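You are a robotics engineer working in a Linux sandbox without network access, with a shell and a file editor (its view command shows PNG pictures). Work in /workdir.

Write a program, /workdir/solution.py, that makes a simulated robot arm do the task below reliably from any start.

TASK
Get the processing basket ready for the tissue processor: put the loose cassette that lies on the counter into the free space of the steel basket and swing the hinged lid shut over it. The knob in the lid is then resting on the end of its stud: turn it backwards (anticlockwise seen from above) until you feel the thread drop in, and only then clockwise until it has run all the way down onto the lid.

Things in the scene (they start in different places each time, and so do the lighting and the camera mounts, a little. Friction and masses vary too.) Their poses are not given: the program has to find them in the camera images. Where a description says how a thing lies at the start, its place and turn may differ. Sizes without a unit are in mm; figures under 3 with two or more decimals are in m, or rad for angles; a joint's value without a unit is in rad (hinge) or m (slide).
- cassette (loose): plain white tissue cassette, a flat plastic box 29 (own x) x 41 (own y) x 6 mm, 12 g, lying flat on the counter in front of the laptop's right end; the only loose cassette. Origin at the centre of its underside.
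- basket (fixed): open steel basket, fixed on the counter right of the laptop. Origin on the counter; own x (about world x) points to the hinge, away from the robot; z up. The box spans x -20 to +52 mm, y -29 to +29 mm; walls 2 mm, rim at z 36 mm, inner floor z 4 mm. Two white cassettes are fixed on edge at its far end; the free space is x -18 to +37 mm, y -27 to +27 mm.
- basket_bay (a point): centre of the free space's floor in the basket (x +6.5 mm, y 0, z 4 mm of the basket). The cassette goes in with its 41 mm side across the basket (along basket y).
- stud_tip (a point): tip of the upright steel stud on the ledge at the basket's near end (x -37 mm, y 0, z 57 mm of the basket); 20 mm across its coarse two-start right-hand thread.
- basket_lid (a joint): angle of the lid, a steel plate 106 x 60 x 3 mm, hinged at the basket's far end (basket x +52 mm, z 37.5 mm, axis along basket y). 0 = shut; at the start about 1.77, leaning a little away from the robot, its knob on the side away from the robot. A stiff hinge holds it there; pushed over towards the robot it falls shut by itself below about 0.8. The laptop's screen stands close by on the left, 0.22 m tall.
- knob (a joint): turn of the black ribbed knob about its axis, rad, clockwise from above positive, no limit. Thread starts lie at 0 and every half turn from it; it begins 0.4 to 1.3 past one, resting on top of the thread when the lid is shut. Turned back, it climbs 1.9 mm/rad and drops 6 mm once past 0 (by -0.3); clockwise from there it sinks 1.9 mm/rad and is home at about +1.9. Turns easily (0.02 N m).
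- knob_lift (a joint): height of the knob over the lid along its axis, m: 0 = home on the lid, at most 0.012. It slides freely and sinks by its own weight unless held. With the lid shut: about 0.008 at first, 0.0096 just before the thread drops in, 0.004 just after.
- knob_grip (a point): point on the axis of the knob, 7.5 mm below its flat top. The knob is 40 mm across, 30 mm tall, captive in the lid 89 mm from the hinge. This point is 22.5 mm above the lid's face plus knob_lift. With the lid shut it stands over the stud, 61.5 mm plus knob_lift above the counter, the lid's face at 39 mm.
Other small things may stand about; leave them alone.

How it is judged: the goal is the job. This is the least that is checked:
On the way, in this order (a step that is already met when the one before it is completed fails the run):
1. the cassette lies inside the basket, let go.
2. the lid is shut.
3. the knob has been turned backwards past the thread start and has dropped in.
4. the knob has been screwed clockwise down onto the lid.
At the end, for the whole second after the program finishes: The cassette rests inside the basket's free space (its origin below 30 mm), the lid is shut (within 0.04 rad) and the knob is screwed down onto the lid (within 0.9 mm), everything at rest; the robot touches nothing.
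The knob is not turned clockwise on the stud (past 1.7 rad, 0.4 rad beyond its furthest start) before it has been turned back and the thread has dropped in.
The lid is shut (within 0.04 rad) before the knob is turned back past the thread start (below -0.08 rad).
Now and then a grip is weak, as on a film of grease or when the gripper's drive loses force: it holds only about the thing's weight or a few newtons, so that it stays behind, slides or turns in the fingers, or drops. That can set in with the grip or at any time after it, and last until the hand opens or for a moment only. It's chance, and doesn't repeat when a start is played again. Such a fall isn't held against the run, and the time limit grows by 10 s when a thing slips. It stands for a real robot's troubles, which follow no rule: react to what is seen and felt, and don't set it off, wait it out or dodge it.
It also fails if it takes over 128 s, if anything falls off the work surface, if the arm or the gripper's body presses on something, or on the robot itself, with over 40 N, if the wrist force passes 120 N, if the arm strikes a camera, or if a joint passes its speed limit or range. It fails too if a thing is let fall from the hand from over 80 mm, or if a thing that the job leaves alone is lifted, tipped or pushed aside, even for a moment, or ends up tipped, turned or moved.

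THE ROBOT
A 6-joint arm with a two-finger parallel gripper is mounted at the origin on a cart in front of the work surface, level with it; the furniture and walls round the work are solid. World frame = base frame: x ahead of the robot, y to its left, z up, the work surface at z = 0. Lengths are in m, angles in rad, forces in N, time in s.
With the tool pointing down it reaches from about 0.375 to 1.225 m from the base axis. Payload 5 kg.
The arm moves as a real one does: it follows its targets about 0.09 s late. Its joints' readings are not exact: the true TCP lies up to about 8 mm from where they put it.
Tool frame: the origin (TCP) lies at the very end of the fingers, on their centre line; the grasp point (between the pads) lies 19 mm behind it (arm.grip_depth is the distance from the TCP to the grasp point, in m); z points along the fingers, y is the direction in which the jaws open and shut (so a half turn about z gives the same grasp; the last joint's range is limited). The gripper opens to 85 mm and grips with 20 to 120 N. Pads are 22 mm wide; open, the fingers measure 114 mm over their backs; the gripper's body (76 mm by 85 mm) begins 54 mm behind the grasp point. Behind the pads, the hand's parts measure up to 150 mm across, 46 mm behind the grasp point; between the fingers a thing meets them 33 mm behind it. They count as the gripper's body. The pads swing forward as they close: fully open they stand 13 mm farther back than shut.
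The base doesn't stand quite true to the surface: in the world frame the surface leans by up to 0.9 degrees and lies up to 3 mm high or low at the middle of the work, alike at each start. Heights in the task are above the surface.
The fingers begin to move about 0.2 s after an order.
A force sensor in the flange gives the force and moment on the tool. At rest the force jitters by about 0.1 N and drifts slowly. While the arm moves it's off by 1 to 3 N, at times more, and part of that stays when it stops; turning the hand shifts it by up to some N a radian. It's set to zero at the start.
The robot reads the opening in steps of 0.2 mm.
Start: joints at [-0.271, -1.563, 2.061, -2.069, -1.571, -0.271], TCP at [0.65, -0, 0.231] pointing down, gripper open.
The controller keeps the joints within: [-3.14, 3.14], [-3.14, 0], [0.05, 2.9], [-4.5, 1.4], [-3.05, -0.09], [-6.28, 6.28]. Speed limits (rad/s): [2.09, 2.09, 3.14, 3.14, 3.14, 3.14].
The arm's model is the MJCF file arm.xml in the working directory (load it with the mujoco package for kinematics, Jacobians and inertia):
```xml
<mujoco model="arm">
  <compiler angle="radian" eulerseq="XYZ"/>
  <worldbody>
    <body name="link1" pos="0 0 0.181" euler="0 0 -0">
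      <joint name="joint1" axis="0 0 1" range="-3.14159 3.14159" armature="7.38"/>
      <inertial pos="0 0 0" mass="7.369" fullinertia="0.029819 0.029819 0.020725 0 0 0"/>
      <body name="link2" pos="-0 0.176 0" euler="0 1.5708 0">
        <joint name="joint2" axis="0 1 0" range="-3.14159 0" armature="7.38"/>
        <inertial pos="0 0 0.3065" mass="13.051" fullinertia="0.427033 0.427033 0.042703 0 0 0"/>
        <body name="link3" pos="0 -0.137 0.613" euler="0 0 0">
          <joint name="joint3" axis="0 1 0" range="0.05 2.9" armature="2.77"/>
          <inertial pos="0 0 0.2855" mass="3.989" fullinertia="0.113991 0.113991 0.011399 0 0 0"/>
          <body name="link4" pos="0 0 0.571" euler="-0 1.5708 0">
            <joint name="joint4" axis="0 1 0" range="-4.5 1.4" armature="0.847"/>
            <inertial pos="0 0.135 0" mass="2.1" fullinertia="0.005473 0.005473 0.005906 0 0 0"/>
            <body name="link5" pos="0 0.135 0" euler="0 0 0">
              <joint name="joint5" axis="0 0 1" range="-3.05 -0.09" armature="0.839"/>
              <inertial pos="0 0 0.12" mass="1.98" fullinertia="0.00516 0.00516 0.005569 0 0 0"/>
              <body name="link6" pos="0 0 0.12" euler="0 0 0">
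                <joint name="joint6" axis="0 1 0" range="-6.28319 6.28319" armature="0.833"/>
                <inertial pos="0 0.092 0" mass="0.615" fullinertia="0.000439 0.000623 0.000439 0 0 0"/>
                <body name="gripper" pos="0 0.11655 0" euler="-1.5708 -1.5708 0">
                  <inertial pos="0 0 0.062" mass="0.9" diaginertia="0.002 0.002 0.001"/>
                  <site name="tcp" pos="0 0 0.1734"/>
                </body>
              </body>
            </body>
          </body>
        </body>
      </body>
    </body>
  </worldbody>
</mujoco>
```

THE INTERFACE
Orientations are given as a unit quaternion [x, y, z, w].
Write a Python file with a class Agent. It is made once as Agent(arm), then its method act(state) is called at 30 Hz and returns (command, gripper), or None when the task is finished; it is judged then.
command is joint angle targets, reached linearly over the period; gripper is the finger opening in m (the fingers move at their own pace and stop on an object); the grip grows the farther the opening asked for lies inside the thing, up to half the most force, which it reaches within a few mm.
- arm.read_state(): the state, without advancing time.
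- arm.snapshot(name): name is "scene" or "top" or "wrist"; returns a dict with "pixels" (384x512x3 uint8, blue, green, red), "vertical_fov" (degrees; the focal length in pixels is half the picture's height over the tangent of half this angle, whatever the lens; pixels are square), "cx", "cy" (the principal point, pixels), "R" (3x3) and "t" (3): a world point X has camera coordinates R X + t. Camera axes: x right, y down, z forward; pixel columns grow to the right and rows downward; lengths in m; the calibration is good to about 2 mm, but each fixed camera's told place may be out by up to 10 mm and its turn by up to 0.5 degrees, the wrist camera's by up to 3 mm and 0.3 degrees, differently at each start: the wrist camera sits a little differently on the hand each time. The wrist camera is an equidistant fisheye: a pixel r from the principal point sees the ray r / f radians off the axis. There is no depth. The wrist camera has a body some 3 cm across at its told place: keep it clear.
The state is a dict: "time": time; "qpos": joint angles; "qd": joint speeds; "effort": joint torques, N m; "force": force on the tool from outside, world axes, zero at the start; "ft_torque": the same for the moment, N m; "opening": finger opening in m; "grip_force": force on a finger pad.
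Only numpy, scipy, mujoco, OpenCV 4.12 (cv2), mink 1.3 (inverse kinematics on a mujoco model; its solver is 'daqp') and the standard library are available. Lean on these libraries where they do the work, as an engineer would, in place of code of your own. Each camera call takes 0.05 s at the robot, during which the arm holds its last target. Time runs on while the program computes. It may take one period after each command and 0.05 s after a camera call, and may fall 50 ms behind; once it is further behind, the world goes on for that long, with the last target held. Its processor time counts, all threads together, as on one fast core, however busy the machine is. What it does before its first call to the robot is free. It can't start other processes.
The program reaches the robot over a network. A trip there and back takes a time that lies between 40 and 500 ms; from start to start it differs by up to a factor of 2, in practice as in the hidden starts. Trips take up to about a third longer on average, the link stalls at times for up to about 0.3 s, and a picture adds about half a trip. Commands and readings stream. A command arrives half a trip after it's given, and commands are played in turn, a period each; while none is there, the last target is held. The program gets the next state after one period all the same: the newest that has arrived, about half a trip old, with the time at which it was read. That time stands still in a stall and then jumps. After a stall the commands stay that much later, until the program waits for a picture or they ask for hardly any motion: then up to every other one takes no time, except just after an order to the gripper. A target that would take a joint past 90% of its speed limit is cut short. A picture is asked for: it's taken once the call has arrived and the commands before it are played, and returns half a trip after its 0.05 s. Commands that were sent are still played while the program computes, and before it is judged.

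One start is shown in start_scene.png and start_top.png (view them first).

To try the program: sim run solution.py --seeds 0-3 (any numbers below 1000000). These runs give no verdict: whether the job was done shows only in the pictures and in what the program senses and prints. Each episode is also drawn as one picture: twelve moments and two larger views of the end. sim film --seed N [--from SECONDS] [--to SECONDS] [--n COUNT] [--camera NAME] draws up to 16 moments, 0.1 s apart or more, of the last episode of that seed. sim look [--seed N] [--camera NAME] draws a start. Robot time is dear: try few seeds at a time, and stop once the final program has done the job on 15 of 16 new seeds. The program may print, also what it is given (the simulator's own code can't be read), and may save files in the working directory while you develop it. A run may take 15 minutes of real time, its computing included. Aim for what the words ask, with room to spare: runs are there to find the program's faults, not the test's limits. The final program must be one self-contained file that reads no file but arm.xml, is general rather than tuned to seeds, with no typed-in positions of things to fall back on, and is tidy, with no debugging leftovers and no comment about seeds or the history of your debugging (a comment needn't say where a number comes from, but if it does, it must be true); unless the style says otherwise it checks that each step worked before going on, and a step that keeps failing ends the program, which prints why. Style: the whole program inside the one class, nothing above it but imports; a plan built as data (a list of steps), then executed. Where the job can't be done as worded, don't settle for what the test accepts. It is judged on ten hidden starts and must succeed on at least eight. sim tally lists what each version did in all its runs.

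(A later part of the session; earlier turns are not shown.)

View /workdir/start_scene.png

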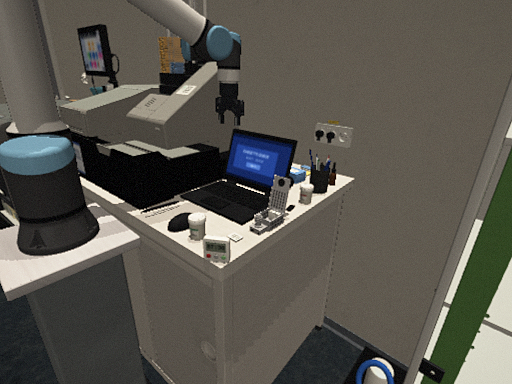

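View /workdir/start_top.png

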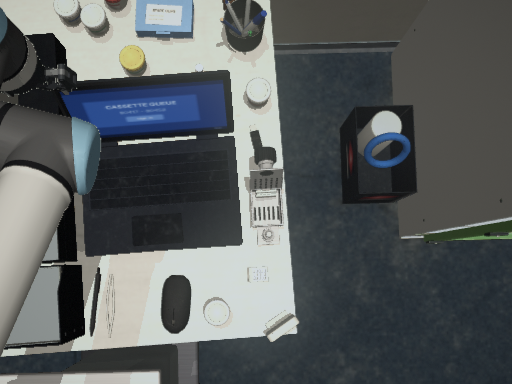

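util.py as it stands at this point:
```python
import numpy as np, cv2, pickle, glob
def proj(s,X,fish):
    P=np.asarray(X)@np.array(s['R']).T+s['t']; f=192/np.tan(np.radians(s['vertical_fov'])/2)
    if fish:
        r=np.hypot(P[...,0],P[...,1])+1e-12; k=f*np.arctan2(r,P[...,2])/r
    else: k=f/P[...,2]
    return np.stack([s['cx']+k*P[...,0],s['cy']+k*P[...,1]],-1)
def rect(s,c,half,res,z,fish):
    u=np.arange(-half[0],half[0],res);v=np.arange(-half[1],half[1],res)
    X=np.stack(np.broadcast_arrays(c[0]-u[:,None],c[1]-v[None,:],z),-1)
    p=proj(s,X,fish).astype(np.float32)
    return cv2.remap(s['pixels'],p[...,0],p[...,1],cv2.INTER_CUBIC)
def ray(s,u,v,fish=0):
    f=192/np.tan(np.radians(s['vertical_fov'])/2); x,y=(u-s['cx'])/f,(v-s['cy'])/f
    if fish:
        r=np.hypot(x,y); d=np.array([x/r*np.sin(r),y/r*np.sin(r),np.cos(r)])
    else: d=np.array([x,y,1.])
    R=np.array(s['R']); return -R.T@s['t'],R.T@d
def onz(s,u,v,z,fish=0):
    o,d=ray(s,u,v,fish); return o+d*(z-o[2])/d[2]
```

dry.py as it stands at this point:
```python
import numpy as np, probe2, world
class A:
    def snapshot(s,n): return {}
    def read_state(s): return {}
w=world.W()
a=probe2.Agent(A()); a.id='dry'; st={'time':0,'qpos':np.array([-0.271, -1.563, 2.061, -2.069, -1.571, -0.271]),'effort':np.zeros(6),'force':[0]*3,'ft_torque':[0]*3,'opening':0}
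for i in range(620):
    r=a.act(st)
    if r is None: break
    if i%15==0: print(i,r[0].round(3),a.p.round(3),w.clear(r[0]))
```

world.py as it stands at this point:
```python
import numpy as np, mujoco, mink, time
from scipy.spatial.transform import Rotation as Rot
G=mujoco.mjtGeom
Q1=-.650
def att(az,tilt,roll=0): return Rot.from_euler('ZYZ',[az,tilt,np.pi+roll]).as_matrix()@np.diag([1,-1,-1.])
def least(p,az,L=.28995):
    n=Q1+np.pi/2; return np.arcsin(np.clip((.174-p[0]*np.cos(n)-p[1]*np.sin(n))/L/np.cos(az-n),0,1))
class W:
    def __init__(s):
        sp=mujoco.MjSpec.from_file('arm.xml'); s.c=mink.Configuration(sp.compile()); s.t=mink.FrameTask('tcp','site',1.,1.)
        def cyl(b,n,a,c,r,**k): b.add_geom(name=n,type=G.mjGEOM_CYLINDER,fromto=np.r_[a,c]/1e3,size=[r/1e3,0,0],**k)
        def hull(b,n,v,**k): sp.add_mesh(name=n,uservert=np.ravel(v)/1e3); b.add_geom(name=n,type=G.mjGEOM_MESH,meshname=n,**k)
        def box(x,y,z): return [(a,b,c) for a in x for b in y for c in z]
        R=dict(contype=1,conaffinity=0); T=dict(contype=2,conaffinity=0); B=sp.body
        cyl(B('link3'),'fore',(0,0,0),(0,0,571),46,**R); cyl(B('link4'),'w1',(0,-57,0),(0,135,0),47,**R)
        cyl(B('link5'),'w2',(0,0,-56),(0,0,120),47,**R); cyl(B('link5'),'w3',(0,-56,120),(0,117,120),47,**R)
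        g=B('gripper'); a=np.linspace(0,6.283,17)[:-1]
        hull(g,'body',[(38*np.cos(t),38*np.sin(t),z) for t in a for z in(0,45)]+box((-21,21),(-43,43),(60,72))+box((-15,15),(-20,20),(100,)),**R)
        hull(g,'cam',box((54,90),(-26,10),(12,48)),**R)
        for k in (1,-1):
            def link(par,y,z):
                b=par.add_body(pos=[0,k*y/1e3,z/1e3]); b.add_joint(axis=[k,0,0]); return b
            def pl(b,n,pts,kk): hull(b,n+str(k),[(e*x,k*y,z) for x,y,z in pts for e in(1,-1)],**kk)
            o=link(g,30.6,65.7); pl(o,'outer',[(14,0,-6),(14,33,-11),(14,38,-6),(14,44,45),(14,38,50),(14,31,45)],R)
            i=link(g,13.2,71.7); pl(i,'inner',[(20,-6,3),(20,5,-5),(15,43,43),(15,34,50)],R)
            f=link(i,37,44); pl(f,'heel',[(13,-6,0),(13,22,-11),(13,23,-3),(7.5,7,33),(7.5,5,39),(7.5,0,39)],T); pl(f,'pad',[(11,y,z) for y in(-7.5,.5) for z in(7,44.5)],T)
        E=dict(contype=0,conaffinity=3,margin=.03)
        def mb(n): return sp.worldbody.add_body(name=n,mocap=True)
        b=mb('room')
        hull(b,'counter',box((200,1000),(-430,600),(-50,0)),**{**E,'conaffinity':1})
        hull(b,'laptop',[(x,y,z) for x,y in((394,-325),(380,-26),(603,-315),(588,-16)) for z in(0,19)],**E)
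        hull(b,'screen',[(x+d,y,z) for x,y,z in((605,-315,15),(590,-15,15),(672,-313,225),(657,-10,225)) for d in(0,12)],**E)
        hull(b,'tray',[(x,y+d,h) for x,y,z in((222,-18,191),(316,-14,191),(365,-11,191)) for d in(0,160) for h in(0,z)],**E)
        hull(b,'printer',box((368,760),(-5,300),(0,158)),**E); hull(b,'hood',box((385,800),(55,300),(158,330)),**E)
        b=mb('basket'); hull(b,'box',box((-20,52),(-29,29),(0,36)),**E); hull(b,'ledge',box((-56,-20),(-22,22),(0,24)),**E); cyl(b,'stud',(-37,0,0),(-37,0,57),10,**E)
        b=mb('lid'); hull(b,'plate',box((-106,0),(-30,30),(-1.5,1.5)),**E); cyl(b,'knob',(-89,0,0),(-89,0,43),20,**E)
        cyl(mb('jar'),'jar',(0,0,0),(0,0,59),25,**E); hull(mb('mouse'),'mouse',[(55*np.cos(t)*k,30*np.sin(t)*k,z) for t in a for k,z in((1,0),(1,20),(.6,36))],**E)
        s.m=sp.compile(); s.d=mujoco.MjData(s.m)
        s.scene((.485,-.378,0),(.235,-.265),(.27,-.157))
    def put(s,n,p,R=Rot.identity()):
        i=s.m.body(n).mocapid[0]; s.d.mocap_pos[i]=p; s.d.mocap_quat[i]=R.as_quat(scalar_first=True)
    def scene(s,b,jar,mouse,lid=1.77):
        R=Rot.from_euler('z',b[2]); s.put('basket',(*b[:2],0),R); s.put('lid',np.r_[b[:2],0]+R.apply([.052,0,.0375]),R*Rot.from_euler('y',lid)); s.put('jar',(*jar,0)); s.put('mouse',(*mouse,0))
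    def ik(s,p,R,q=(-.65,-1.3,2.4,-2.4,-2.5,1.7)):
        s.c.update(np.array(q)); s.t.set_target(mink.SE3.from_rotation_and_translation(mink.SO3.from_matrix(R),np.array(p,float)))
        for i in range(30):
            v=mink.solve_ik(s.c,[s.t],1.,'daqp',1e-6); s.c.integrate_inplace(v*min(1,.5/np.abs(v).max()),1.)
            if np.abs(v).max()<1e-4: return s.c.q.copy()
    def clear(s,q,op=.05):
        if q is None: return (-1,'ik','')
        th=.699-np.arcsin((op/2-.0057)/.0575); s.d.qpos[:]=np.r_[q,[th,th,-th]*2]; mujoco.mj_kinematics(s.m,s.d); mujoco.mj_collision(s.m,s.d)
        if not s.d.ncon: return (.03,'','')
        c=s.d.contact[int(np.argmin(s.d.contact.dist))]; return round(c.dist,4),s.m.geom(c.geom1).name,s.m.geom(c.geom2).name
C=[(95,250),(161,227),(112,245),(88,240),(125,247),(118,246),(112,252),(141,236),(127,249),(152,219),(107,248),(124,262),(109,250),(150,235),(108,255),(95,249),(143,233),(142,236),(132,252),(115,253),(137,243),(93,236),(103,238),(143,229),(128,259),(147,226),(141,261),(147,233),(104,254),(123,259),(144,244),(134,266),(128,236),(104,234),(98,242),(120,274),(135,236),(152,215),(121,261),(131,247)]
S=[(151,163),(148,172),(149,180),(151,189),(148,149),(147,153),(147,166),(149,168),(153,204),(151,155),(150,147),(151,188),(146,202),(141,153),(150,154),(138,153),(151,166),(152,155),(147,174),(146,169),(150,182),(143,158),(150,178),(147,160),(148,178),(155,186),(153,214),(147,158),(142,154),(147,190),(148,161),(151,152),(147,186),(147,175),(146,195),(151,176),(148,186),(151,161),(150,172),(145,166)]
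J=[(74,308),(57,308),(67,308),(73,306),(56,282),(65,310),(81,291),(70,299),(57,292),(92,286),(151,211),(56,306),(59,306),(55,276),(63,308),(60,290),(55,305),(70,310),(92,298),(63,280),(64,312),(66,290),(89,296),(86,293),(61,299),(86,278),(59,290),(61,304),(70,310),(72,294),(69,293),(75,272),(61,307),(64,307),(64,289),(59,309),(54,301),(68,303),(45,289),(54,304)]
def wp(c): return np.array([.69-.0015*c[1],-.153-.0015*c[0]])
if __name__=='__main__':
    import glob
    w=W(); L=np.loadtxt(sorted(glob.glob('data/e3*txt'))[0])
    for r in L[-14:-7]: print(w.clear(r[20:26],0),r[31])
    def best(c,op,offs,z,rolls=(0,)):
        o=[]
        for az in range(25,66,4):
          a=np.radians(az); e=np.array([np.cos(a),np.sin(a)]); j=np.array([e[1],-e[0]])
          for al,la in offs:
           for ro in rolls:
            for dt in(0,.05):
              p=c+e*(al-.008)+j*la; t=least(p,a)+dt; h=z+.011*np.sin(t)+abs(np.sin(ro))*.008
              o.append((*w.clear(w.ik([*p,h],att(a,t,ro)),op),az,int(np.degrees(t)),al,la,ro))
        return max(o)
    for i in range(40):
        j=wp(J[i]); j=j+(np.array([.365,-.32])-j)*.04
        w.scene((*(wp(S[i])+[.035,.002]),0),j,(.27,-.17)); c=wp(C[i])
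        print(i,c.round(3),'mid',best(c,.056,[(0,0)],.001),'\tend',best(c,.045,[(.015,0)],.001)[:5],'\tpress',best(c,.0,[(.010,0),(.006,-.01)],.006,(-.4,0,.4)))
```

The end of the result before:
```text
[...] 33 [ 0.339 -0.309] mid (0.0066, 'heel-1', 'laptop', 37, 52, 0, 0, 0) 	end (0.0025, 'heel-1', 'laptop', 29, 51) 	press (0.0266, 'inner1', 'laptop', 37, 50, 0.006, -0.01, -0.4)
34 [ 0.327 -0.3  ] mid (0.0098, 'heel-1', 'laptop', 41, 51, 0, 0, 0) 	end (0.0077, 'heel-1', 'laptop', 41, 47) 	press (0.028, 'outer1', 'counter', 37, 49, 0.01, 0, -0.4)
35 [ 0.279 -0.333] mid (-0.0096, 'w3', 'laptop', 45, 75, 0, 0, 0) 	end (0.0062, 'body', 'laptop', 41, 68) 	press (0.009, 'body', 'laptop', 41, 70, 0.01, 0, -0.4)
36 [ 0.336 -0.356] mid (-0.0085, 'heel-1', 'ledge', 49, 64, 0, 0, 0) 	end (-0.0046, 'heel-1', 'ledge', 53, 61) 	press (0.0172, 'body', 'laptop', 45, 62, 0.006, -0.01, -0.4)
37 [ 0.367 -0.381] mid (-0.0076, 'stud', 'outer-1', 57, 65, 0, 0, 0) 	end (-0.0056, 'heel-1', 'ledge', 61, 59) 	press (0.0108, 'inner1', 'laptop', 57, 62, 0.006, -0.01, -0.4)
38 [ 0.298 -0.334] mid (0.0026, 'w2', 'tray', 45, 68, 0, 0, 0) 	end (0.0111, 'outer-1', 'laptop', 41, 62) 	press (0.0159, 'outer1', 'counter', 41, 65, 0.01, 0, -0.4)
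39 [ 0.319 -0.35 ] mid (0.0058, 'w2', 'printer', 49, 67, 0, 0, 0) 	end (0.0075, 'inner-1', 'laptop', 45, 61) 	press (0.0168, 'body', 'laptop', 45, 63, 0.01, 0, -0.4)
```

```bash
cd /workdir; cat > dry.py <<'E'
import numpy as np, world, sys, importlib, os
class A:
    def snapshot(s,n): return {}
    def read_state(s): return {}
w=world.W()
if len(sys.argv)>2: w.scene(*eval(sys.argv[2]))
M=importlib.import_module(sys.argv[1]); t0=M.Agent.touch; M.Agent.touch=lambda s,**k:t0(s,dmax=.006)
a=M.Agent(A()); a.id='dry'; st={'time':0,'qpos':np.array([-0.271, -1.563, 2.061, -2.069, -1.571, -0.271]),'effort':np.zeros(6),'qd':np.zeros(6),'force':np.zeros(3),'ft_torque':np.zeros(3),'opening':0,'grip_force':0}
o=[];q=st['qpos']
while (r:=a.act(st)) is not None:
    o.append((w.clear(r[0],max(r[1],0)),a.p.round(3).tolist(),np.abs(r[0]-q).max()*30,r[0][0])); q=r[0]
for i in range(0,len(o),45): print(i,*min(o[i:i+45])[:2],round(max(x[2] for x in o[i:i+45]),2),round(min(x[3] for x in o[i:i+45]),3))
os.system('rm data/dry*')
E
cat > show.py <<'E'
from util import *; import sys
P=pickle.load(open(sorted(glob.glob(f'data/{sys.argv[1]}*pkl'))[int(sys.argv[2]) if len(sys.argv)>2 else -1],'rb'))
a=[cv2.resize(w['pixels'][150:340,170:390],None,fx=2.3,fy=2.3,interpolation=cv2.INTER_CUBIC) for w in P if w['name']=='wrist']; a+=[a[0]*0]*(-len(a)%4)
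cv2.imwrite('m1.png',np.vstack([np.hstack(a[i:i+4]) for i in range(0,len(a),4)]))
E
(cat base.txt; cat <<'E'
    def exp(s):
        s.grip=0
        yield from s.move([.36,-.30,.12,40,50,0],1.5,0)
        yield from s.move([.320,-.295,.028,35,53,0],1.5); s.snap(); s.tag=1
        yield from s.touch(); s.snap(); s.tag=2
        yield from s.move(s.p+[.008,.016,0,0,0,0],2.); s.snap(); s.tag=3
        yield from s.move(s.p+[0,0,0,-10,0,0],1.5); s.snap(); s.tag=4
        z=s.p[2]
        yield from s.move(s.p+[0,0,.03,0,0,0],1.); s.grip=.056; yield from s.wait(.8); s.snap()
NAME='e4'
E
) > e4.py; python dry.py e4
```

```text
touch [ 3.20e-01 -2.95e-01  2.20e-02  3.50e+01  5.30e+01  0.00e+00]
0 (-0.0194, 'outer-1', 'hood') [0.65, -0.0, 0.231, 180.0, 0.0, 0.0] 1.43 -0.433
45 (0.03, '', '') [0.48, -0.22, 0.3, 55.0, 25.0, 0.0] 1.92 -0.528
90 (0.03, '', '') [0.36, -0.3, 0.12, 40.04, 49.933, 0.0] 0.5 -0.608
135 (0.03, '', '') [0.32, -0.295, 0.028, 35.013, 52.992, 0.0] 0.22 -0.639
180 (0.0295, 'outer-1', 'laptop') [0.32, -0.295, 0.026, 35.0, 53.0, 0.0] 0.01 -0.639
225 (0.0259, 'outer-1', 'laptop') [0.32, -0.295, 0.022, 35.0, 53.0, 0.0] 0.01 -0.639
270 (0.0238, 'outer-1', 'laptop') [0.324, -0.287, 0.022, 35.0, 53.0, 0.0] 0.05 -0.639
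315 (0.0217, 'outer-1', 'laptop') [0.328, -0.279, 0.022, 34.808, 53.0, 0.0] 0.05 -0.621
360 (0.0217, 'outer-1', 'laptop') [0.328, -0.279, 0.022, 32.202, 53.0, 0.0] 0.25 -0.636
405 (0.0222, 'outer-1', 'laptop') [0.328, -0.279, 0.022, 25.0, 53.0, 0.0] 0.14 -0.636
450 (0.03, '', '') [0.328, -0.279, 0.052, 25.0, 53.0, 0.0] 0.0 -0.636
```

```bash
cd /workdir; sed -i 's/box((385,800),(55,300),(158,330))/box((385,590),(55,300),(158,330))/' world.py; sim run e4.py --seeds 0; python show.py e4; cat > lg.py <<'E'
import numpy as np,glob,sys,mujoco
np.set_printoptions(precision=2,suppress=True,linewidth=220)
m=mujoco.MjModel.from_xml_path('arm.xml');d=mujoco.MjData(m)
L=np.loadtxt(sorted(glob.glob(f'data/{sys.argv[1]}*txt'))[-1]); L=L[L[:,28]>=int(sys.argv[3]) if len(sys.argv)>3 else L[:,28]>0]; z=None
for r in L[::int(sys.argv[2])]:
    d.qpos[:]=r[1:7]; mujoco.mj_forward(m,d); J=np.zeros((6,6)); mujoco.mj_jacSite(m,d,J[:3],J[3:],0)
    x=np.r_[d.qfrc_bias-r[7:13],r[13:19]]; z=x if z is None else z; x=x-z
    print('%.2f %d'%(r[0],r[28]),'cmd',r[29:32]*1e3,'err',(d.site_xpos[0]-r[29:32])*1e3,'Fj',np.linalg.lstsq(J[:3].T,x[:6])[0],'F',x[6:9],'M',x[9:],'op %.1f %.1f %.1f'%(r[26]*1e3,r[19]*1e3,r[27]))
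E
python lg.py e4 5
```

View /workdir/m1.png

```text
seed 0: ran (22.1 s)
  peaks (forces smoothed over 0.04 s; joint_speed as a share of its limit): {'wrist_N': 24.68, 'joint_speed': 0.6}
  printed:
    touch [ 3.20e-01 -2.95e-01  1.53e-02  3.50e+01  5.30e+01  0.00e+00]
seed 0 drawn, picture: /workdir/pics/film_9_0.png
1 run
6.71 1 cmd [ 320. -295.   28.] err [0.22 0.01 0.6 ] Fj [0. 0. 0.] F [0. 0. 0.] M [0. 0. 0.] op 0.0 0.0 0.0
7.36 1 cmd [ 320. -295.   28.] err [-0.    0.   -0.01] Fj [0.05 1.95 4.4 ] F [-0.36 -0.12 -0.17] M [-0.    0.02 -0.02] op 0.0 0.0 0.0
7.55 1 cmd [ 320. -295.   28.] err [-0.02 -0.01  0.  ] Fj [0.05 1.98 4.41] F [-0.56 -0.03  0.22] M [-0.01  0.01  0.  ] op 0.0 0.0 0.0
7.72 1 cmd [ 320.  -295.    27.9] err [-0.  -0.   0.1] Fj [0.05 1.95 4.37] F [-0.14  0.09  0.06] M [-0.02  0.01  0.  ] op 0.0 0.0 0.0
7.87 1 cmd [ 320.  -295.    27.4] err [ 0.01 -0.    0.61] Fj [0.08 1.96 4.4 ] F [-0.5  -0.06 -0.04] M [-0.01  0.04 -0.  ] op 0.0 0.0 0.0
8.04 1 cmd [ 320.  -295.    26.9] err [-0.    0.    1.09] Fj [0.   2.25 5.19] F [-0.59  0.17 -0.09] M [-0.02  0.02  0.01] op 0.0 0.0 0.0
8.17 1 cmd [ 320.  -295.    26.4] err [-0.    0.    1.36] Fj [-0.    2.12  4.84] F [-0.58 -0.02  0.07] M [-0.    0.01  0.01] op 0.0 0.0 0.0
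8.36 1 cmd [ 320.  -295.    25.9] err [-0.01  0.    1.31] Fj [0.05 2.02 4.57] F [-0.56 -0.72  0.35] M [-0.02  0.03  0.01] op 0.0 0.0 0.0
8.53 1 cmd [ 320.  -295.    25.4] err [-0.   0.   1.3] Fj [0.05 1.95 4.44] F [-0.42 -0.02  0.32] M [-0.02  0.02 -0.01] op 0.0 0.0 0.0
8.72 1 cmd [ 320.  -295.    24.9] err [-0.01  0.    1.25] Fj [0.05 1.96 4.46] F [-0.37 -0.5   0.54] M [-0.02  0.03  0.01] op 0.0 0.0 0.0
8.86 1 cmd [ 320.  -295.    24.4] err [0.   0.01 1.32] Fj [0.08 1.94 4.44] F [-0.45 -0.4  -0.04] M [-0.04  0.03  0.  ] op 0.0 0.0 0.0
9.04 1 cmd [ 320.  -295.    23.9] err [-0.01 -0.01  1.27] Fj [0.05 1.93 4.45] F [-0.67 -0.62  0.45] M [-0.04  0.02  0.  ] op 0.0 0.0 0.0
9.21 1 cmd [ 320.  -295.    23.4] err [ 0.01 -0.01  1.28] Fj [0.06 1.93 4.45] F [-0.92 -1.01  0.19] M [-0.03  0.04  0.01] op 0.0 0.0 0.0
9.34 1 cmd [ 320.  -295.    22.9] err [0.01 0.01 1.38] Fj [0.05 1.93 4.44] F [-0.26 -0.47  0.43] M [-0.04  0.04 -0.01] op 0.0 0.0 0.0
9.53 1 cmd [ 320.  -295.    22.4] err [-0.01  0.01  1.32] Fj [0.06 1.94 4.45] F [-0.22 -0.69  0.07] M [-0.03  0.01  0.03] op 0.0 0.0 0.0
9.70 1 cmd [ 320.  -295.    21.9] err [0.01 0.01 1.31] Fj [0.06 1.9  4.34] F [-0.5  -1.04  0.4 ] M [-0.03  0.02  0.02] op 0.0 0.0 0.0
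9.88 1 cmd [ 320.  -295.    21.4] err [-0.01  0.    1.31] Fj [0.08 1.95 4.48] F [-0.46 -0.87  0.39] M [-0.05  0.03  0.03] op 0.0 0.0 0.0
10.04 1 cmd [ 320.  -295.    20.9] err [-0.   -0.01  1.31] Fj [0.07 1.93 4.44] F [-0.81 -1.02  0.6 ] M [-0.05  0.03 -0.  ] op 0.0 0.0 0.0
10.18 1 cmd [ 320.  -295.    20.4] err [-0.   -0.01  1.38] Fj [0.08 1.93 4.45] F [-0.25 -0.78  0.38] M [-0.05  0.03  0.01] op 0.0 0.0 0.0
10.37 1 cmd [ 320.  -295.    19.9] err [ 0.01 -0.    1.33] Fj [0.11 1.91 4.43] F [-0.55 -1.13  0.65] M [-0.04  0.04  0.01] op 0.0 0.0 0.0
10.53 1 cmd [ 320.  -295.    19.4] err [-0.01  0.    1.35] Fj [0.09 1.93 4.46] F [-0.37 -0.78  0.47] M [-0.02  0.02  0.01] op 0.0 0.0 0.0
10.72 1 cmd [ 320.  -295.    18.9] err [-0.01  0.01  1.28] Fj [0.1  1.87 4.42] F [-0.19 -0.8   1.02] M [-0.04  0.03  0.02] op 0.0 0.0 0.0
10.87 1 cmd [ 320.  -295.    18.4] err [ 0.   -0.01  1.33] Fj [0.09 1.92 4.48] F [-0.43 -0.64  0.8 ] M [-0.04  0.05  0.01] op 0.0 0.0 0.0
11.04 1 cmd [ 320.  -295.    17.9] err [ 0.01 -0.01  1.31] Fj [0.1  1.89 4.45] F [-0.32 -0.56  0.53] M [-0.03  0.02  0.01] op 0.0 0.0 0.0
11.22 1 cmd [ 320.  -295.    17.4] err [ 0.   -0.01  1.29] Fj [0.12 1.89 4.43] F [-0.89 -0.37 -0.53] M [-0.02  0.02  0.01] op 0.0 0.0 0.0
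11.33 1 cmd [ 320.  -295.    16.9] err [ 0.01 -0.    1.43] Fj [0.14 1.89 4.41] F [-0.92 -0.77 -0.01] M [-0.02  0.03  0.01] op 0.0 0.0 0.0
11.53 1 cmd [ 320.  -295.    16.4] err [ 0.01 -0.01  1.33] Fj [0.13 1.92 4.43] F [-0.87 -0.7   0.38] M [-0.03  0.03  0.  ] op 0.0 0.0 0.0
11.71 1 cmd [ 320.  -295.    15.9] err [-0.01  0.02  1.29] Fj [0.14 1.94 4.41] F [-0.58 -0.51  0.39] M [-0.02  0.02  0.  ] op 0.0 0.0 0.0
11.85 1 cmd [ 320.  -295.    15.4] err [ 0.01 -0.    1.37] Fj [0.12 1.89 4.44] F [-0.52 -0.73  0.26] M [-0.02  0.03  0.01] op 0.0 0.0 0.0
12.05 1 cmd [ 320.  -295.    15.3] err [ 0.07 -0.16  1.07] Fj [-0.49  3.83 13.45] F [-1.04  1.35  8.92] M [-0.86  1.81 -0.4 ] op 0.0 0.0 4.6
12.18 1 cmd [ 320.  -295.    15.3] err [ 0.15 -0.33  0.9 ] Fj [-1.08  5.26 20.85] F [-1.37  2.85 16.54] M [-1.54  3.29 -0.75] op 0.0 0.0 8.3
12.38 1 cmd [ 320.  -295.    15.3] err [ 0.29 -0.56  0.73] Fj [-1.77  6.25 27.77] F [-2.39  4.34 23.77] M [-2.3   4.82 -1.07] op 0.0 0.0 12.0
12.51 2 cmd [ 320.  -295.    15.3] err [ 0.3  -0.56  0.73] Fj [-1.9   6.64 28.27] F [-2.4   4.49 24.13] M [-2.28  4.84 -1.13] op 0.0 0.0 12.1
13.18 2 cmd [ 320.07 -294.86   15.3 ] err [ 0.22 -0.69  0.72] Fj [-1.9   6.58 28.22] F [-2.46  4.28 24.06] M [-2.27  4.83 -1.11] op 0.0 0.0 12.0
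13.35 2 cmd [ 320.37 -294.27   15.3 ] err [-0.06 -1.32  0.74] Fj [-1.92  6.57 28.2 ] F [-2.4   4.24 24.36] M [-2.29  4.84 -1.11] op 0.0 0.0 12.0
13.49 2 cmd [ 320.97 -293.05   15.3 ] err [-0.66 -2.46  0.74] Fj [-2.2   6.01 27.92] F [-3.05  3.72 23.85] M [-2.35  4.84 -1.04] op 0.0 0.0 11.9
13.69 2 cmd [ 321.88 -291.24   15.3 ] err [-1.43 -4.1   0.78] Fj [-4.76 -0.08 24.74] F [-4.44 -1.55 21.16] M [-2.94  4.6  -0.28] op 0.0 -0.0 10.4
13.84 2 cmd [ 323.01 -288.98   15.3 ] err [-2.1  -5.73  0.79] Fj [-3.11 -1.81 22.49] F [-3.36 -3.67 18.66] M [-2.95  3.98  0.18] op 0.0 -0.0 9.3
14.02 2 cmd [ 324.25 -286.5    15.3 ] err [-2.51 -6.78  0.79] Fj [-2.17 -1.83 21.63] F [-2.79 -3.52 17.99] M [-2.83  3.62  0.34] op 0.0 -0.0 8.8
14.18 2 cmd [ 325.46 -284.08   15.3 ] err [-2.69 -7.22  0.79] Fj [-1.71 -1.57 21.63] F [-2.2  -3.56 17.91] M [-2.81  3.55  0.4 ] op 0.0 -0.0 8.8
14.35 2 cmd [ 326.51 -281.97   15.3 ] err [-2.57 -6.97  0.79] Fj [-1.54 -1.3  21.78] F [-2.01 -3.9  17.49] M [-2.8   3.52  0.38] op 0.0 -0.0 8.8
14.52 2 cmd [ 327.31 -280.39   15.3 ] err [-2.11 -6.09  0.78] Fj [-1.4  -0.98 21.92] F [-2.12 -3.75 17.8 ] M [-2.81  3.54  0.39] op 0.0 -0.0 8.8
14.69 2 cmd [ 327.79 -279.43   15.3 ] err [-1.36 -4.6   0.78] Fj [-1.23 -0.67 22.1 ] F [-2.   -3.83 17.02] M [-2.78  3.51  0.39] op 0.0 -0.0 8.8
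14.82 2 cmd [ 327.98 -279.04   15.3 ] err [-0.77 -3.41  0.77] Fj [-1.14 -0.5  22.18] F [-2.18 -3.74 17.44] M [-2.82  3.51  0.39] op 0.0 -0.0 8.8
15.02 2 cmd [ 328.  -279.    15.3] err [ 0.01 -1.81  0.77] Fj [-1.07 -0.39 22.23] F [-2.36 -4.14 17.1 ] M [-2.8   3.51  0.39] op 0.0 -0.0 8.8
15.18 2 cmd [ 328.  -279.    15.3] err [ 0.39 -1.07  0.78] Fj [-1.21 -0.68 22.22] F [-2.41 -3.81 17.77] M [-2.85  3.58  0.4 ] op 0.0 -0.0 8.9
15.85 3 cmd [ 328.  -279.    15.3] err [ 0.55 -0.84  0.79] Fj [-1.49 -1.38 22.28] F [-2.28 -4.45 18.1 ] M [-2.93  3.59  0.47] op 0.0 -0.0 9.0
16.02 3 cmd [ 328.  -279.    15.3] err [ 0.55 -0.84  0.79] Fj [-1.46 -1.37 22.27] F [-2.25 -4.54 17.9 ] M [-2.93  3.61  0.46] op 0.0 -0.0 8.9
16.18 3 cmd [ 328.  -279.    15.3] err [ 0.54 -0.84  0.8 ] Fj [-1.47 -1.41 22.27] F [-2.32 -4.63 18.06] M [-2.94  3.61  0.46] op 0.0 -0.0 9.0
16.34 3 cmd [ 328.  -279.    15.3] err [ 0.48 -0.83  0.77] Fj [-1.69 -0.4  22.67] F [-2.51 -4.78 17.88] M [-2.95  3.68  0.42] op 0.0 -0.0 9.0
16.49 3 cmd [ 328.  -279.    15.3] err [ 0.49 -0.78  0.76] Fj [-1.47  1.1  23.42] F [-2.05 -3.76 17.99] M [-2.81  3.66  0.33] op 0.0 -0.0 9.1
16.68 3 cmd [ 328.  -279.    15.3] err [ 0.46 -0.73  0.73] Fj [-1.01  3.14 24.81] F [-2.52 -1.39 18.98] M [-2.6   3.83  0.07] op 0.0 -0.0 9.7
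16.85 3 cmd [ 328.  -279.    15.3] err [ 0.52 -0.74  0.71] Fj [-0.03  2.84 24.6 ] F [-0.94 -1.25 19.38] M [-2.43  3.69  0.13] op 0.0 -0.0 9.6
17.02 3 cmd [ 328.  -279.    15.3] err [ 0.55 -0.75  0.7 ] Fj [ 0.33  1.73 23.66] F [-1.24 -1.64 19.49] M [-2.32  3.64  0.17] op 0.0 -0.0 9.4
17.18 3 cmd [ 328.  -279.    15.3] err [ 0.55 -0.77  0.69] Fj [ 0.4   0.72 22.67] F [-1.28 -1.27 18.68] M [-2.21  3.59  0.18] op 0.0 -0.0 9.3
17.35 3 cmd [ 328.  -279.    15.3] err [ 0.56 -0.75  0.67] Fj [ 0.33 -0.19 21.77] F [-1.21 -1.94 17.57] M [-2.16  3.56  0.23] op 0.0 -0.0 9.1
17.49 3 cmd [ 328.  -279.    15.3] err [ 0.54 -0.76  0.67] Fj [ 0.36 -0.33 21.53] F [-1.46 -2.48 17.43] M [-2.11  3.54  0.24] op 0.0 -0.0 9.1
18.16 4 cmd [ 328.   -279.     15.56] err [ 0.55 -0.78  0.45] Fj [ 0.51  0.36 22.4 ] F [-1.81 -3.05 17.29] M [-2.23  3.5   0.42] op 0.0 -0.0 9.0
18.33 4 cmd [ 328.   -279.     18.96] err [ 0.57 -0.81 -2.94] Fj [ 0.5   0.36 22.44] F [-1.63 -3.23 17.01] M [-2.22  3.5   0.41] op 0.0 -0.0 9.0
18.48 4 cmd [ 328.   -279.     26.59] err [  0.54  -0.78 -10.56] Fj [ 0.98 -0.28 18.51] F [-1.62 -3.06 15.07] M [-2.03  3.08  0.39] op 0.0 -0.0 8.1
18.63 4 cmd [ 328.   -279.     35.78] err [  0.18  -0.19 -19.02] Fj [ 0.56 -0.39 -3.75] F [-2.02 -0.97 -1.71] M [-0.23 -0.14  0.03] op 0.0 0.0 0.0
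18.84 4 cmd [ 328.  -279.    42.7] err [ -0.03   0.03 -19.06] Fj [ 0.53  0.2  -0.59] F [-2.01 -0.23 -1.26] M [-0.25 -0.13  0.04] op 0.0 0.0 0.0
18.99 4 cmd [ 328.   -279.     45.22] err [  0.01  -0.   -13.68] Fj [-1.51  7.95 22.23] F [-1.46 -1.69 -0.35] M [-0.29 -0.04  0.05] op 0.0 0.0 0.0
19.12 4 cmd [ 328.  -279.    45.3] err [-0.   -0.   -8.27] Fj [-0.09  2.16  5.2 ] F [-1.69 -0.71  0.31] M [-0.26 -0.11  0.03] op 0.0 0.0 0.0
19.33 4 cmd [ 328.  -279.    45.3] err [ 0.07 -0.04 -1.11] Fj [-0.66  3.93 10.7 ] F [-2.23 -1.09 -1.29] M [-0.26 -0.08  0.05] op 0.0 0.0 0.0
19.51 4 cmd [ 328.  -279.    45.3] err [ 0.05 -0.04 -0.  ] Fj [-0.11  2.08  5.26] F [-1.51 -1.15 -0.81] M [-0.26 -0.13  0.03] op 56.0 0.0 0.0
19.62 4 cmd [ 328.  -279.    45.3] err [ 0.   -0.01  0.01] Fj [-0.1   1.86  4.49] F [-1.38 -0.76 -0.58] M [-0.27 -0.11  0.04] op 56.0 0.0 0.0
19.82 4 cmd [ 328.  -279.    45.3] err [ 0. -0. -0.] Fj [-0.06  1.89  4.48] F [-1.57 -0.73 -0.74] M [-0.26 -0.12  0.04] op 56.0 0.0 0.0
19.99 4 cmd [ 328.  -279.    45.3] err [ 0.   -0.   -0.01] Fj [-0.05  1.87  4.44] F [-1.12 -0.68 -0.71] M [-0.27 -0.12  0.05] op 56.0 15.8 0.0
20.18 4 cmd [ 328.  -279.    45.3] err [-0.01  0.   -0.  ] Fj [-0.08  1.84  4.48] F [-0.95 -0.71 -0.4 ] M [-0.25 -0.13  0.05] op 56.0 43.3 0.0
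```

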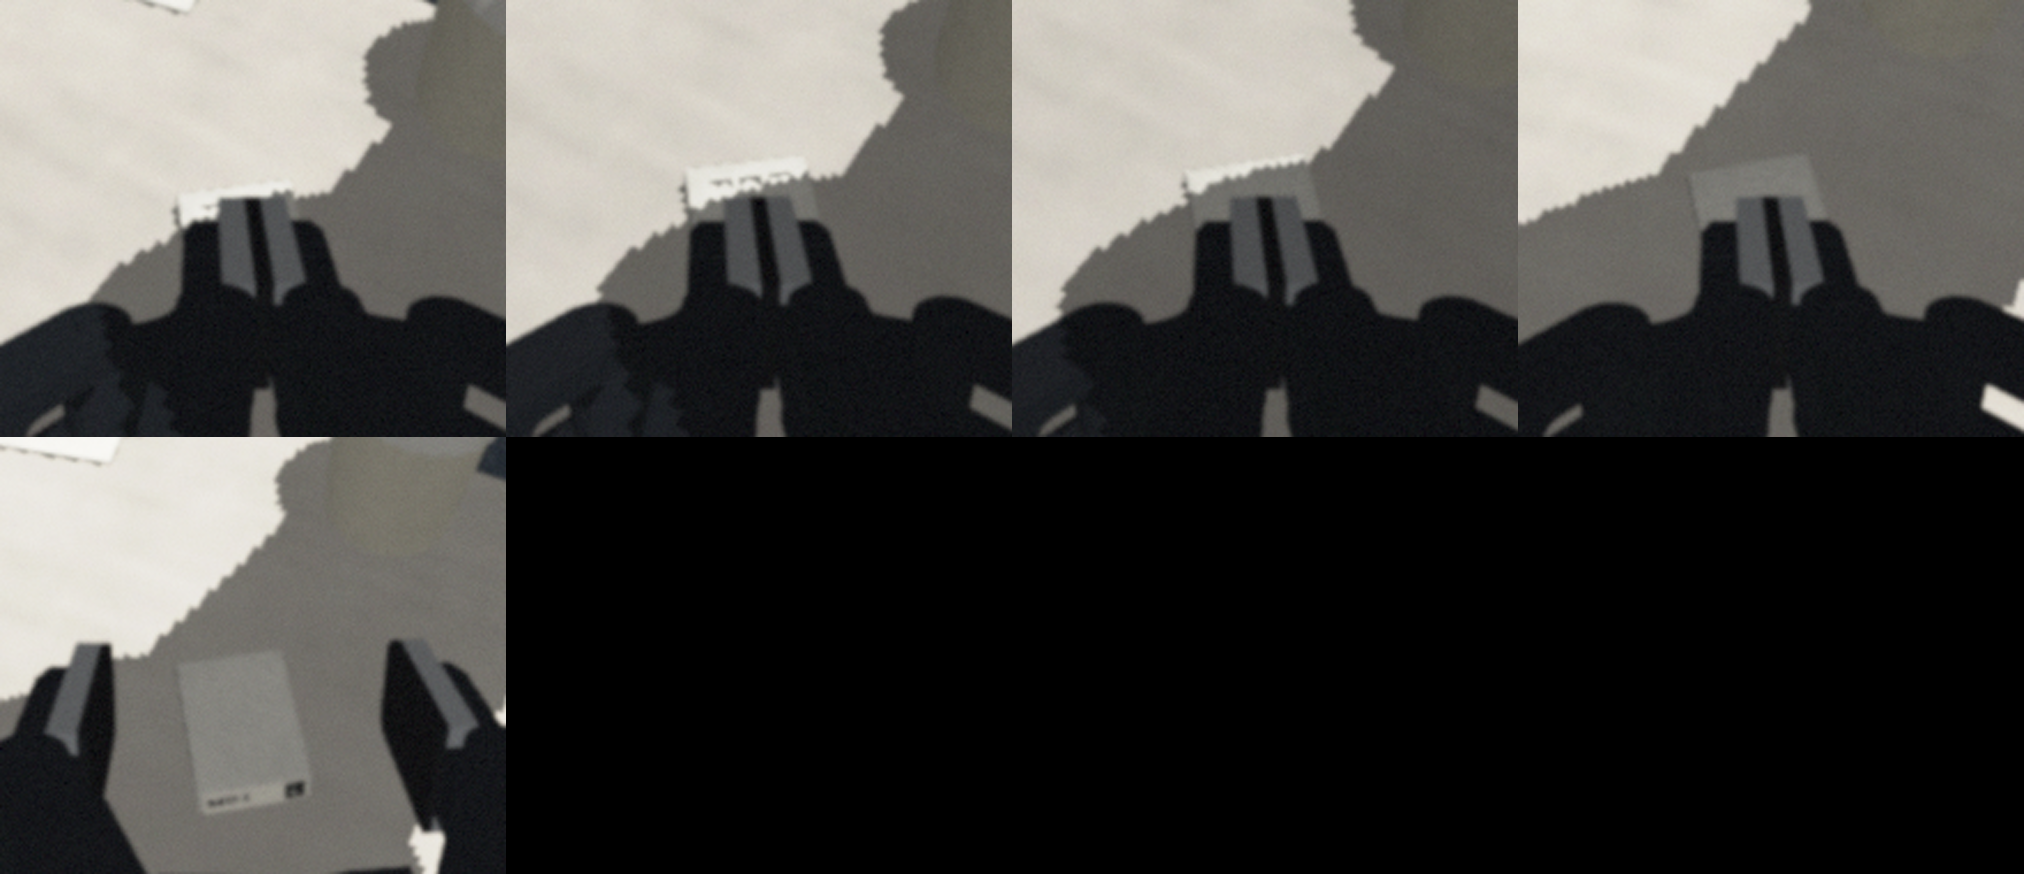

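```bash
cd /workdir; cat > r5.py <<'E'
from util import *; import world
from scipy.optimize import minimize
from scipy.ndimage import map_coordinates
from scipy.spatial.transform import Rotation as Rot
def samp(s,X):
    p=proj(s,X,1); return map_coordinates(s['g'],[p[...,1],p[...,0]],order=1,mode='nearest')
def calib(s,w):
    w.c.update(s['st']['qpos']); R=w.c.data.site_xmat[0].reshape(3,3).copy(); p=w.c.data.site_xpos[0].copy(); op=s['st']['opening']
    tip=np.sqrt(.0575**2-(op/2-.0057)**2)-.0572
    D=[];Lt=[]
    for k in(1,-1):
        for x in np.linspace(-.008,.008,6): D.append((x,k*(op/2+.0005),tip-.0003)); Lt.append((x,k*(op/2-.0005),tip+.0003))
        for z in np.linspace(.004,.016,6): D.append((-.011,k*(op/2+.0005),tip-z)); Lt.append((-.011,k*(op/2-.0005),tip-z))
        for y in np.linspace(.0005,.006,6): D.append((.0102,k*(op/2+y),tip-.0022)); Lt.append((.0111,k*(op/2+y),tip-.0018))
    D=np.array(D);Lt=np.array(Lt); s['g']=cv2.GaussianBlur(s['pixels'].mean(2),(0,0),.8)
    f=lambda e:-(samp(s,p+(Lt-e/1e3)@R.T)-samp(s,p+(D-e/1e3)@R.T)).mean()
    g=np.stack(np.meshgrid(*[np.arange(-4,4.1,.8)]*3),-1).reshape(-1,3); r=minimize(f,min(g,key=f),method='Nelder-Mead'); return r.x,r.fun
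w=world.W(); DD=[]
for f in sorted(glob.glob('data/p2*')):
    d=pickle.load(open(f,'rb'))
    for k in (4,6,7): e,fu=calib(d['w'][k],w); print(k,e.round(2),fu)
    for s in d['w']:
        w.c.update(s['st']['qpos']); s['t']=s['t']-s['R']@w.c.data.site_xmat[0].reshape(3,3)@e/1e3
    DD.append(d)
if __name__=='__main__':
  o=[]
  for d,c in zip(DD,((.49,-.38),(.48,-.375))):
    row=[]
    for k,z in((3,.006),(4,.006),(3,.038),(4,.038)):
        r=rect(d['w'][k],c,(.07,.05),.0002,z,1); r[::50,::4]=(0,0,255); r[::4,::50]=(0,0,255); row.append(r)
    o.append(np.hstack(row))
  cv2.imwrite('m.png',np.vstack(o))
E
python r5.py
```

View /workdir/m.png

```text
4 [ 2.08 -2.08  2.42] -91.77175359373533
6 [ 2.39 -1.99  2.1 ] -47.521310940958536
7 [ 2.02 -1.95  2.68] -77.35424760060899
4 [1.32 0.88 1.6 ] -62.61272714864909
6 [1.76 1.05 1.85] -66.84203885700373
7 [1.46 0.97 2.56] -89.46683435274764
```

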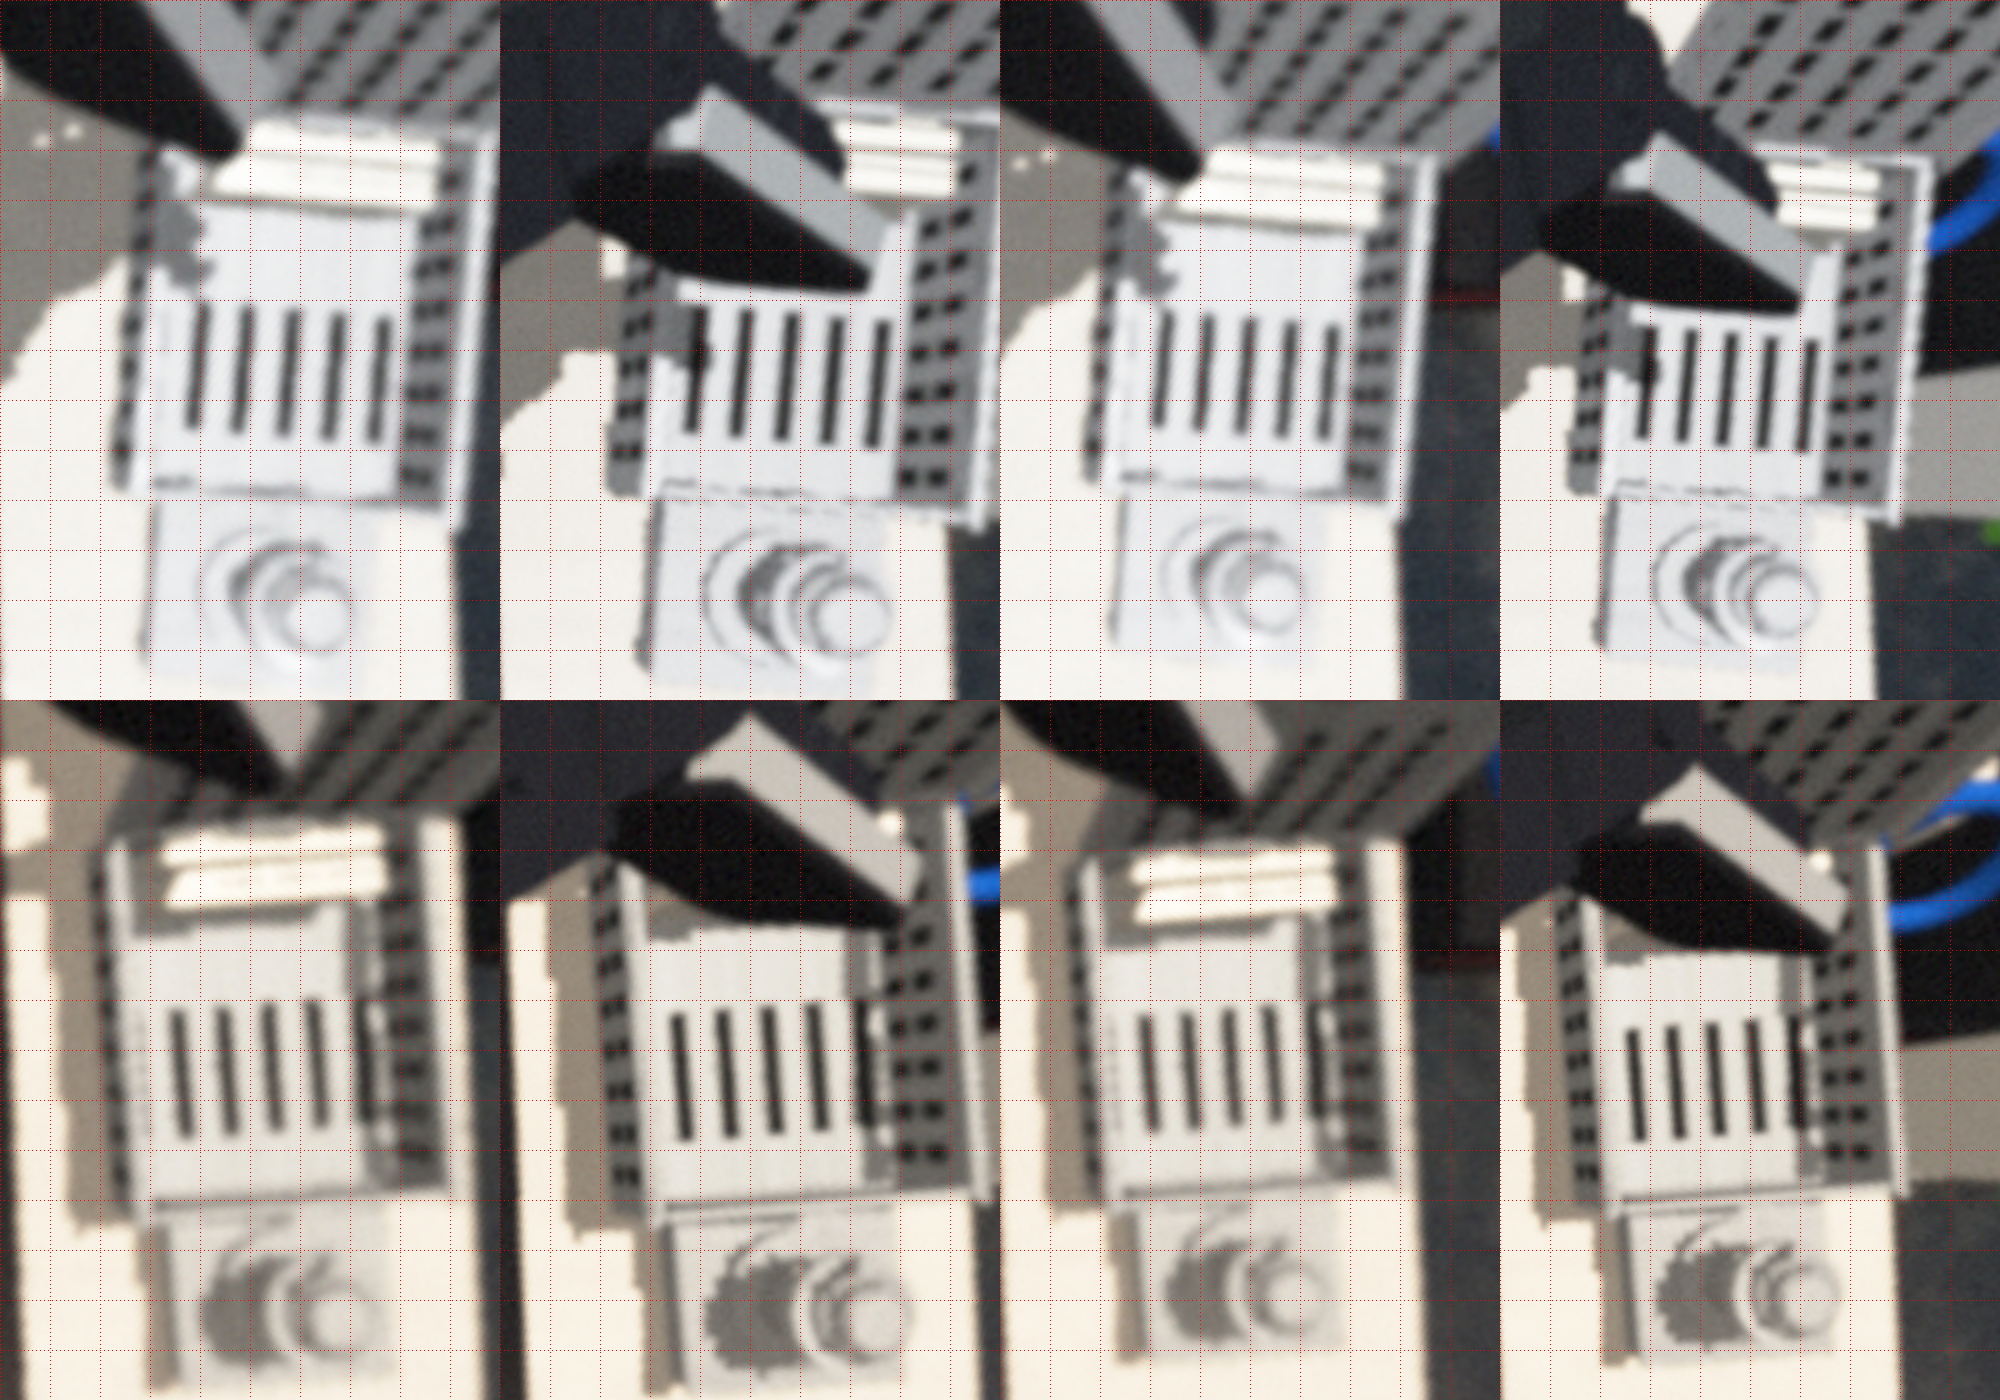

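```bash
cd /workdir; cat > r6.py <<'E'
from r5 import *
from scipy.optimize import least_squares
def bw(b,X): return Rot.from_euler('z',b[3]).apply(np.reshape(X,(-1,3))/1e3).reshape(np.shape(X))+b[:3]
def lidp(a,X): return Rot.from_euler('y',a).apply(np.reshape(X,(-1,3))).reshape(np.shape(X))+[52,0,37.5]
obs=[[(197,35),(145,353),(235,223),(863,305),(773,240)],[(218,105),(233,447),(289,298),(889,293),(782,246)]]
o=[]
for d,ob in zip(DD,obs):
    s=d['w'][4]; ob=(np.array(ob)+.5)/3.4-.5+[0,145]
    f=lambda b:(proj(s,bw(b,np.r_[lidp(b[4],np.array([[-106,-30,0],[-106,30,0],[-89,0,-1.5]])),[[-37,0,57],[-20,-29,36]]]),1)-ob).ravel()
    r=least_squares(f,[.48,-.38,0,0,1.77]); b=r.x; print(b.round(4),r.fun.round(1))
    row=[]
    u=np.arange(-40,40,.125)[None,:]+np.zeros((480,1)); v=np.arange(-30,30,.125)[:,None]+0*u
    for X in (np.stack([u+10,v,4+0*u],-1),np.stack([u+10,np.where(v<0,-27,29),np.where(v<0,-v,30-v)+10],-1),lidp(b[4],np.stack([u-40,v,-1.5+0*u],-1))):
        q=proj(s,bw(b,X),1).astype(np.float32); r=cv2.remap(s['pixels'],q[...,0],q[...,1],cv2.INTER_CUBIC); r[::80,::4]=(0,0,255); r[::4,::80]=(0,0,255); row.append(r)
    o.append(np.hstack(row))
cv2.imwrite('m.png',np.vstack(o))
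E
python r6.py
```

View /workdir/m.png

```text
4 [ 2.08 -2.08  2.42] -91.77175359373533
6 [ 2.39 -1.99  2.1 ] -47.521310940958536
7 [ 2.02 -1.95  2.68] -77.35424760060899
4 [1.32 0.88 1.6 ] -62.61272714864909
6 [1.76 1.05 1.85] -66.84203885700373
7 [1.46 0.97 2.56] -89.46683435274764
[ 0.4789 -0.3814  0.003  -0.0942  1.7942] [ 0.  -0.2 -0.8  0.   1.   0.4 -0.4 -0.3  0.2  0.1]
[ 0.4699 -0.3751  0.002   0.0758  1.7449] [-0.1 -0.1 -0.2 -0.2  0.5  0.3  0.1 -0.  -0.2 -0. ]
```

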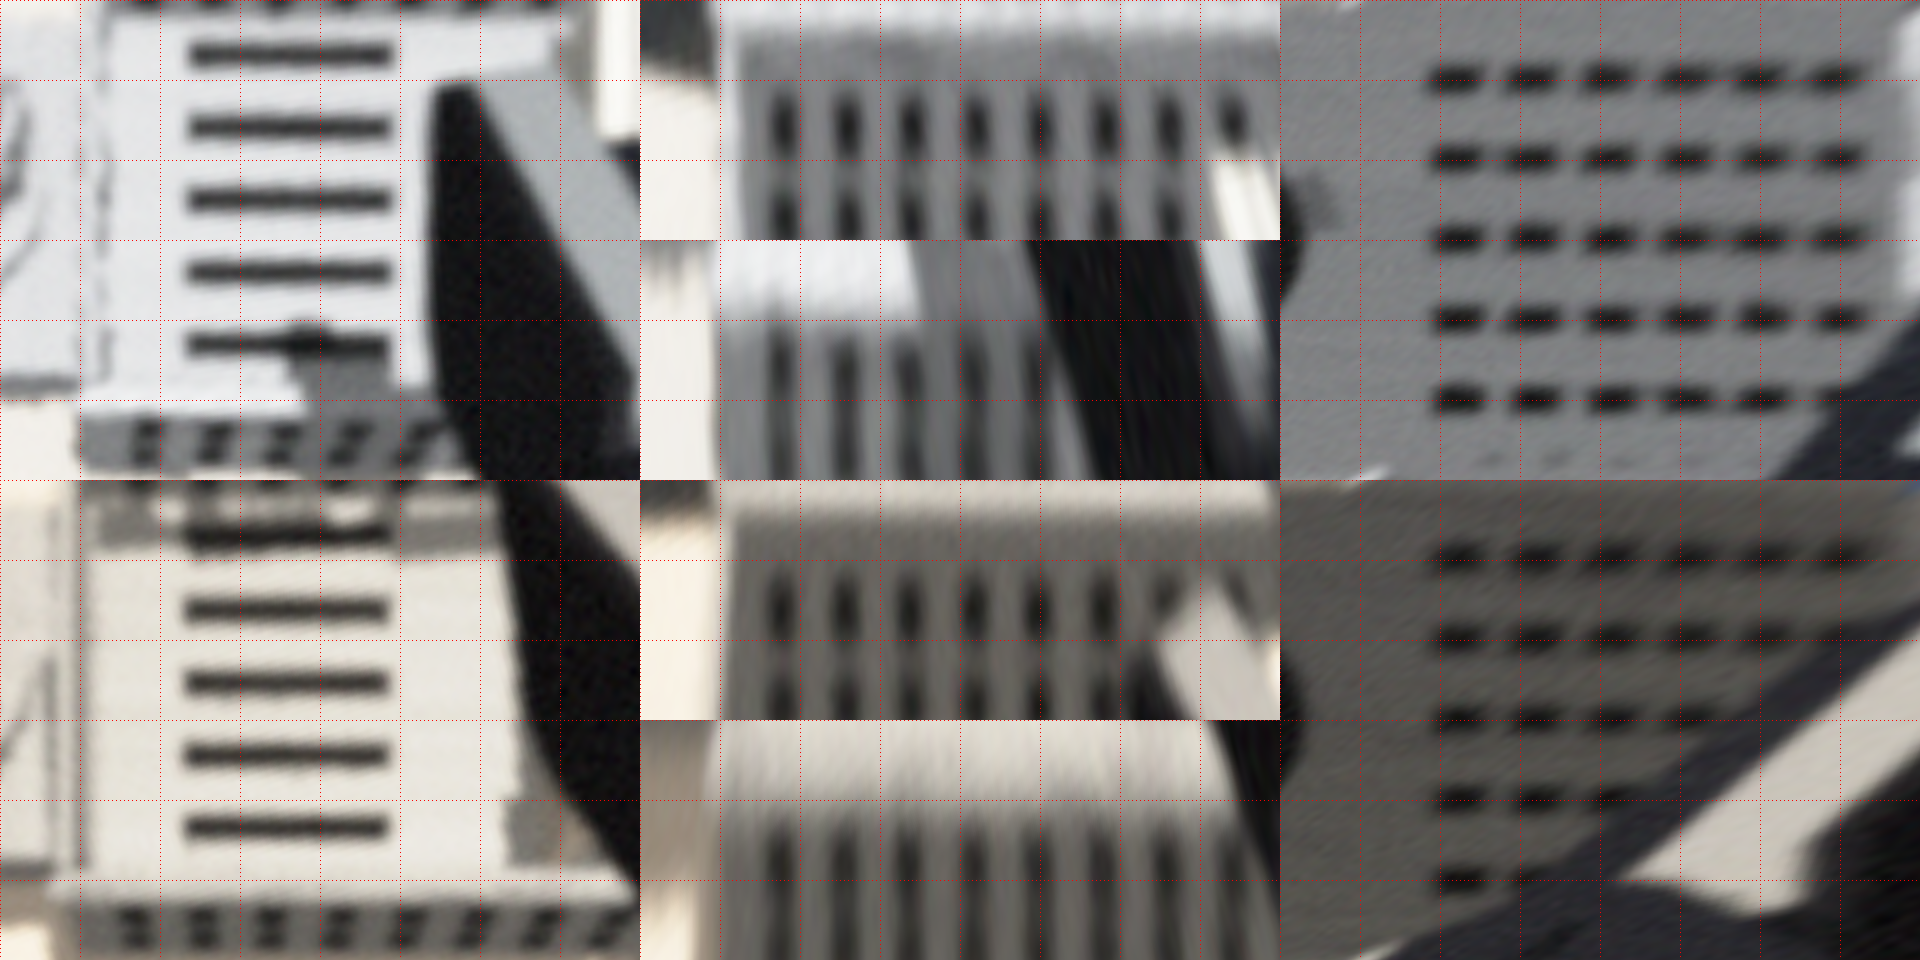

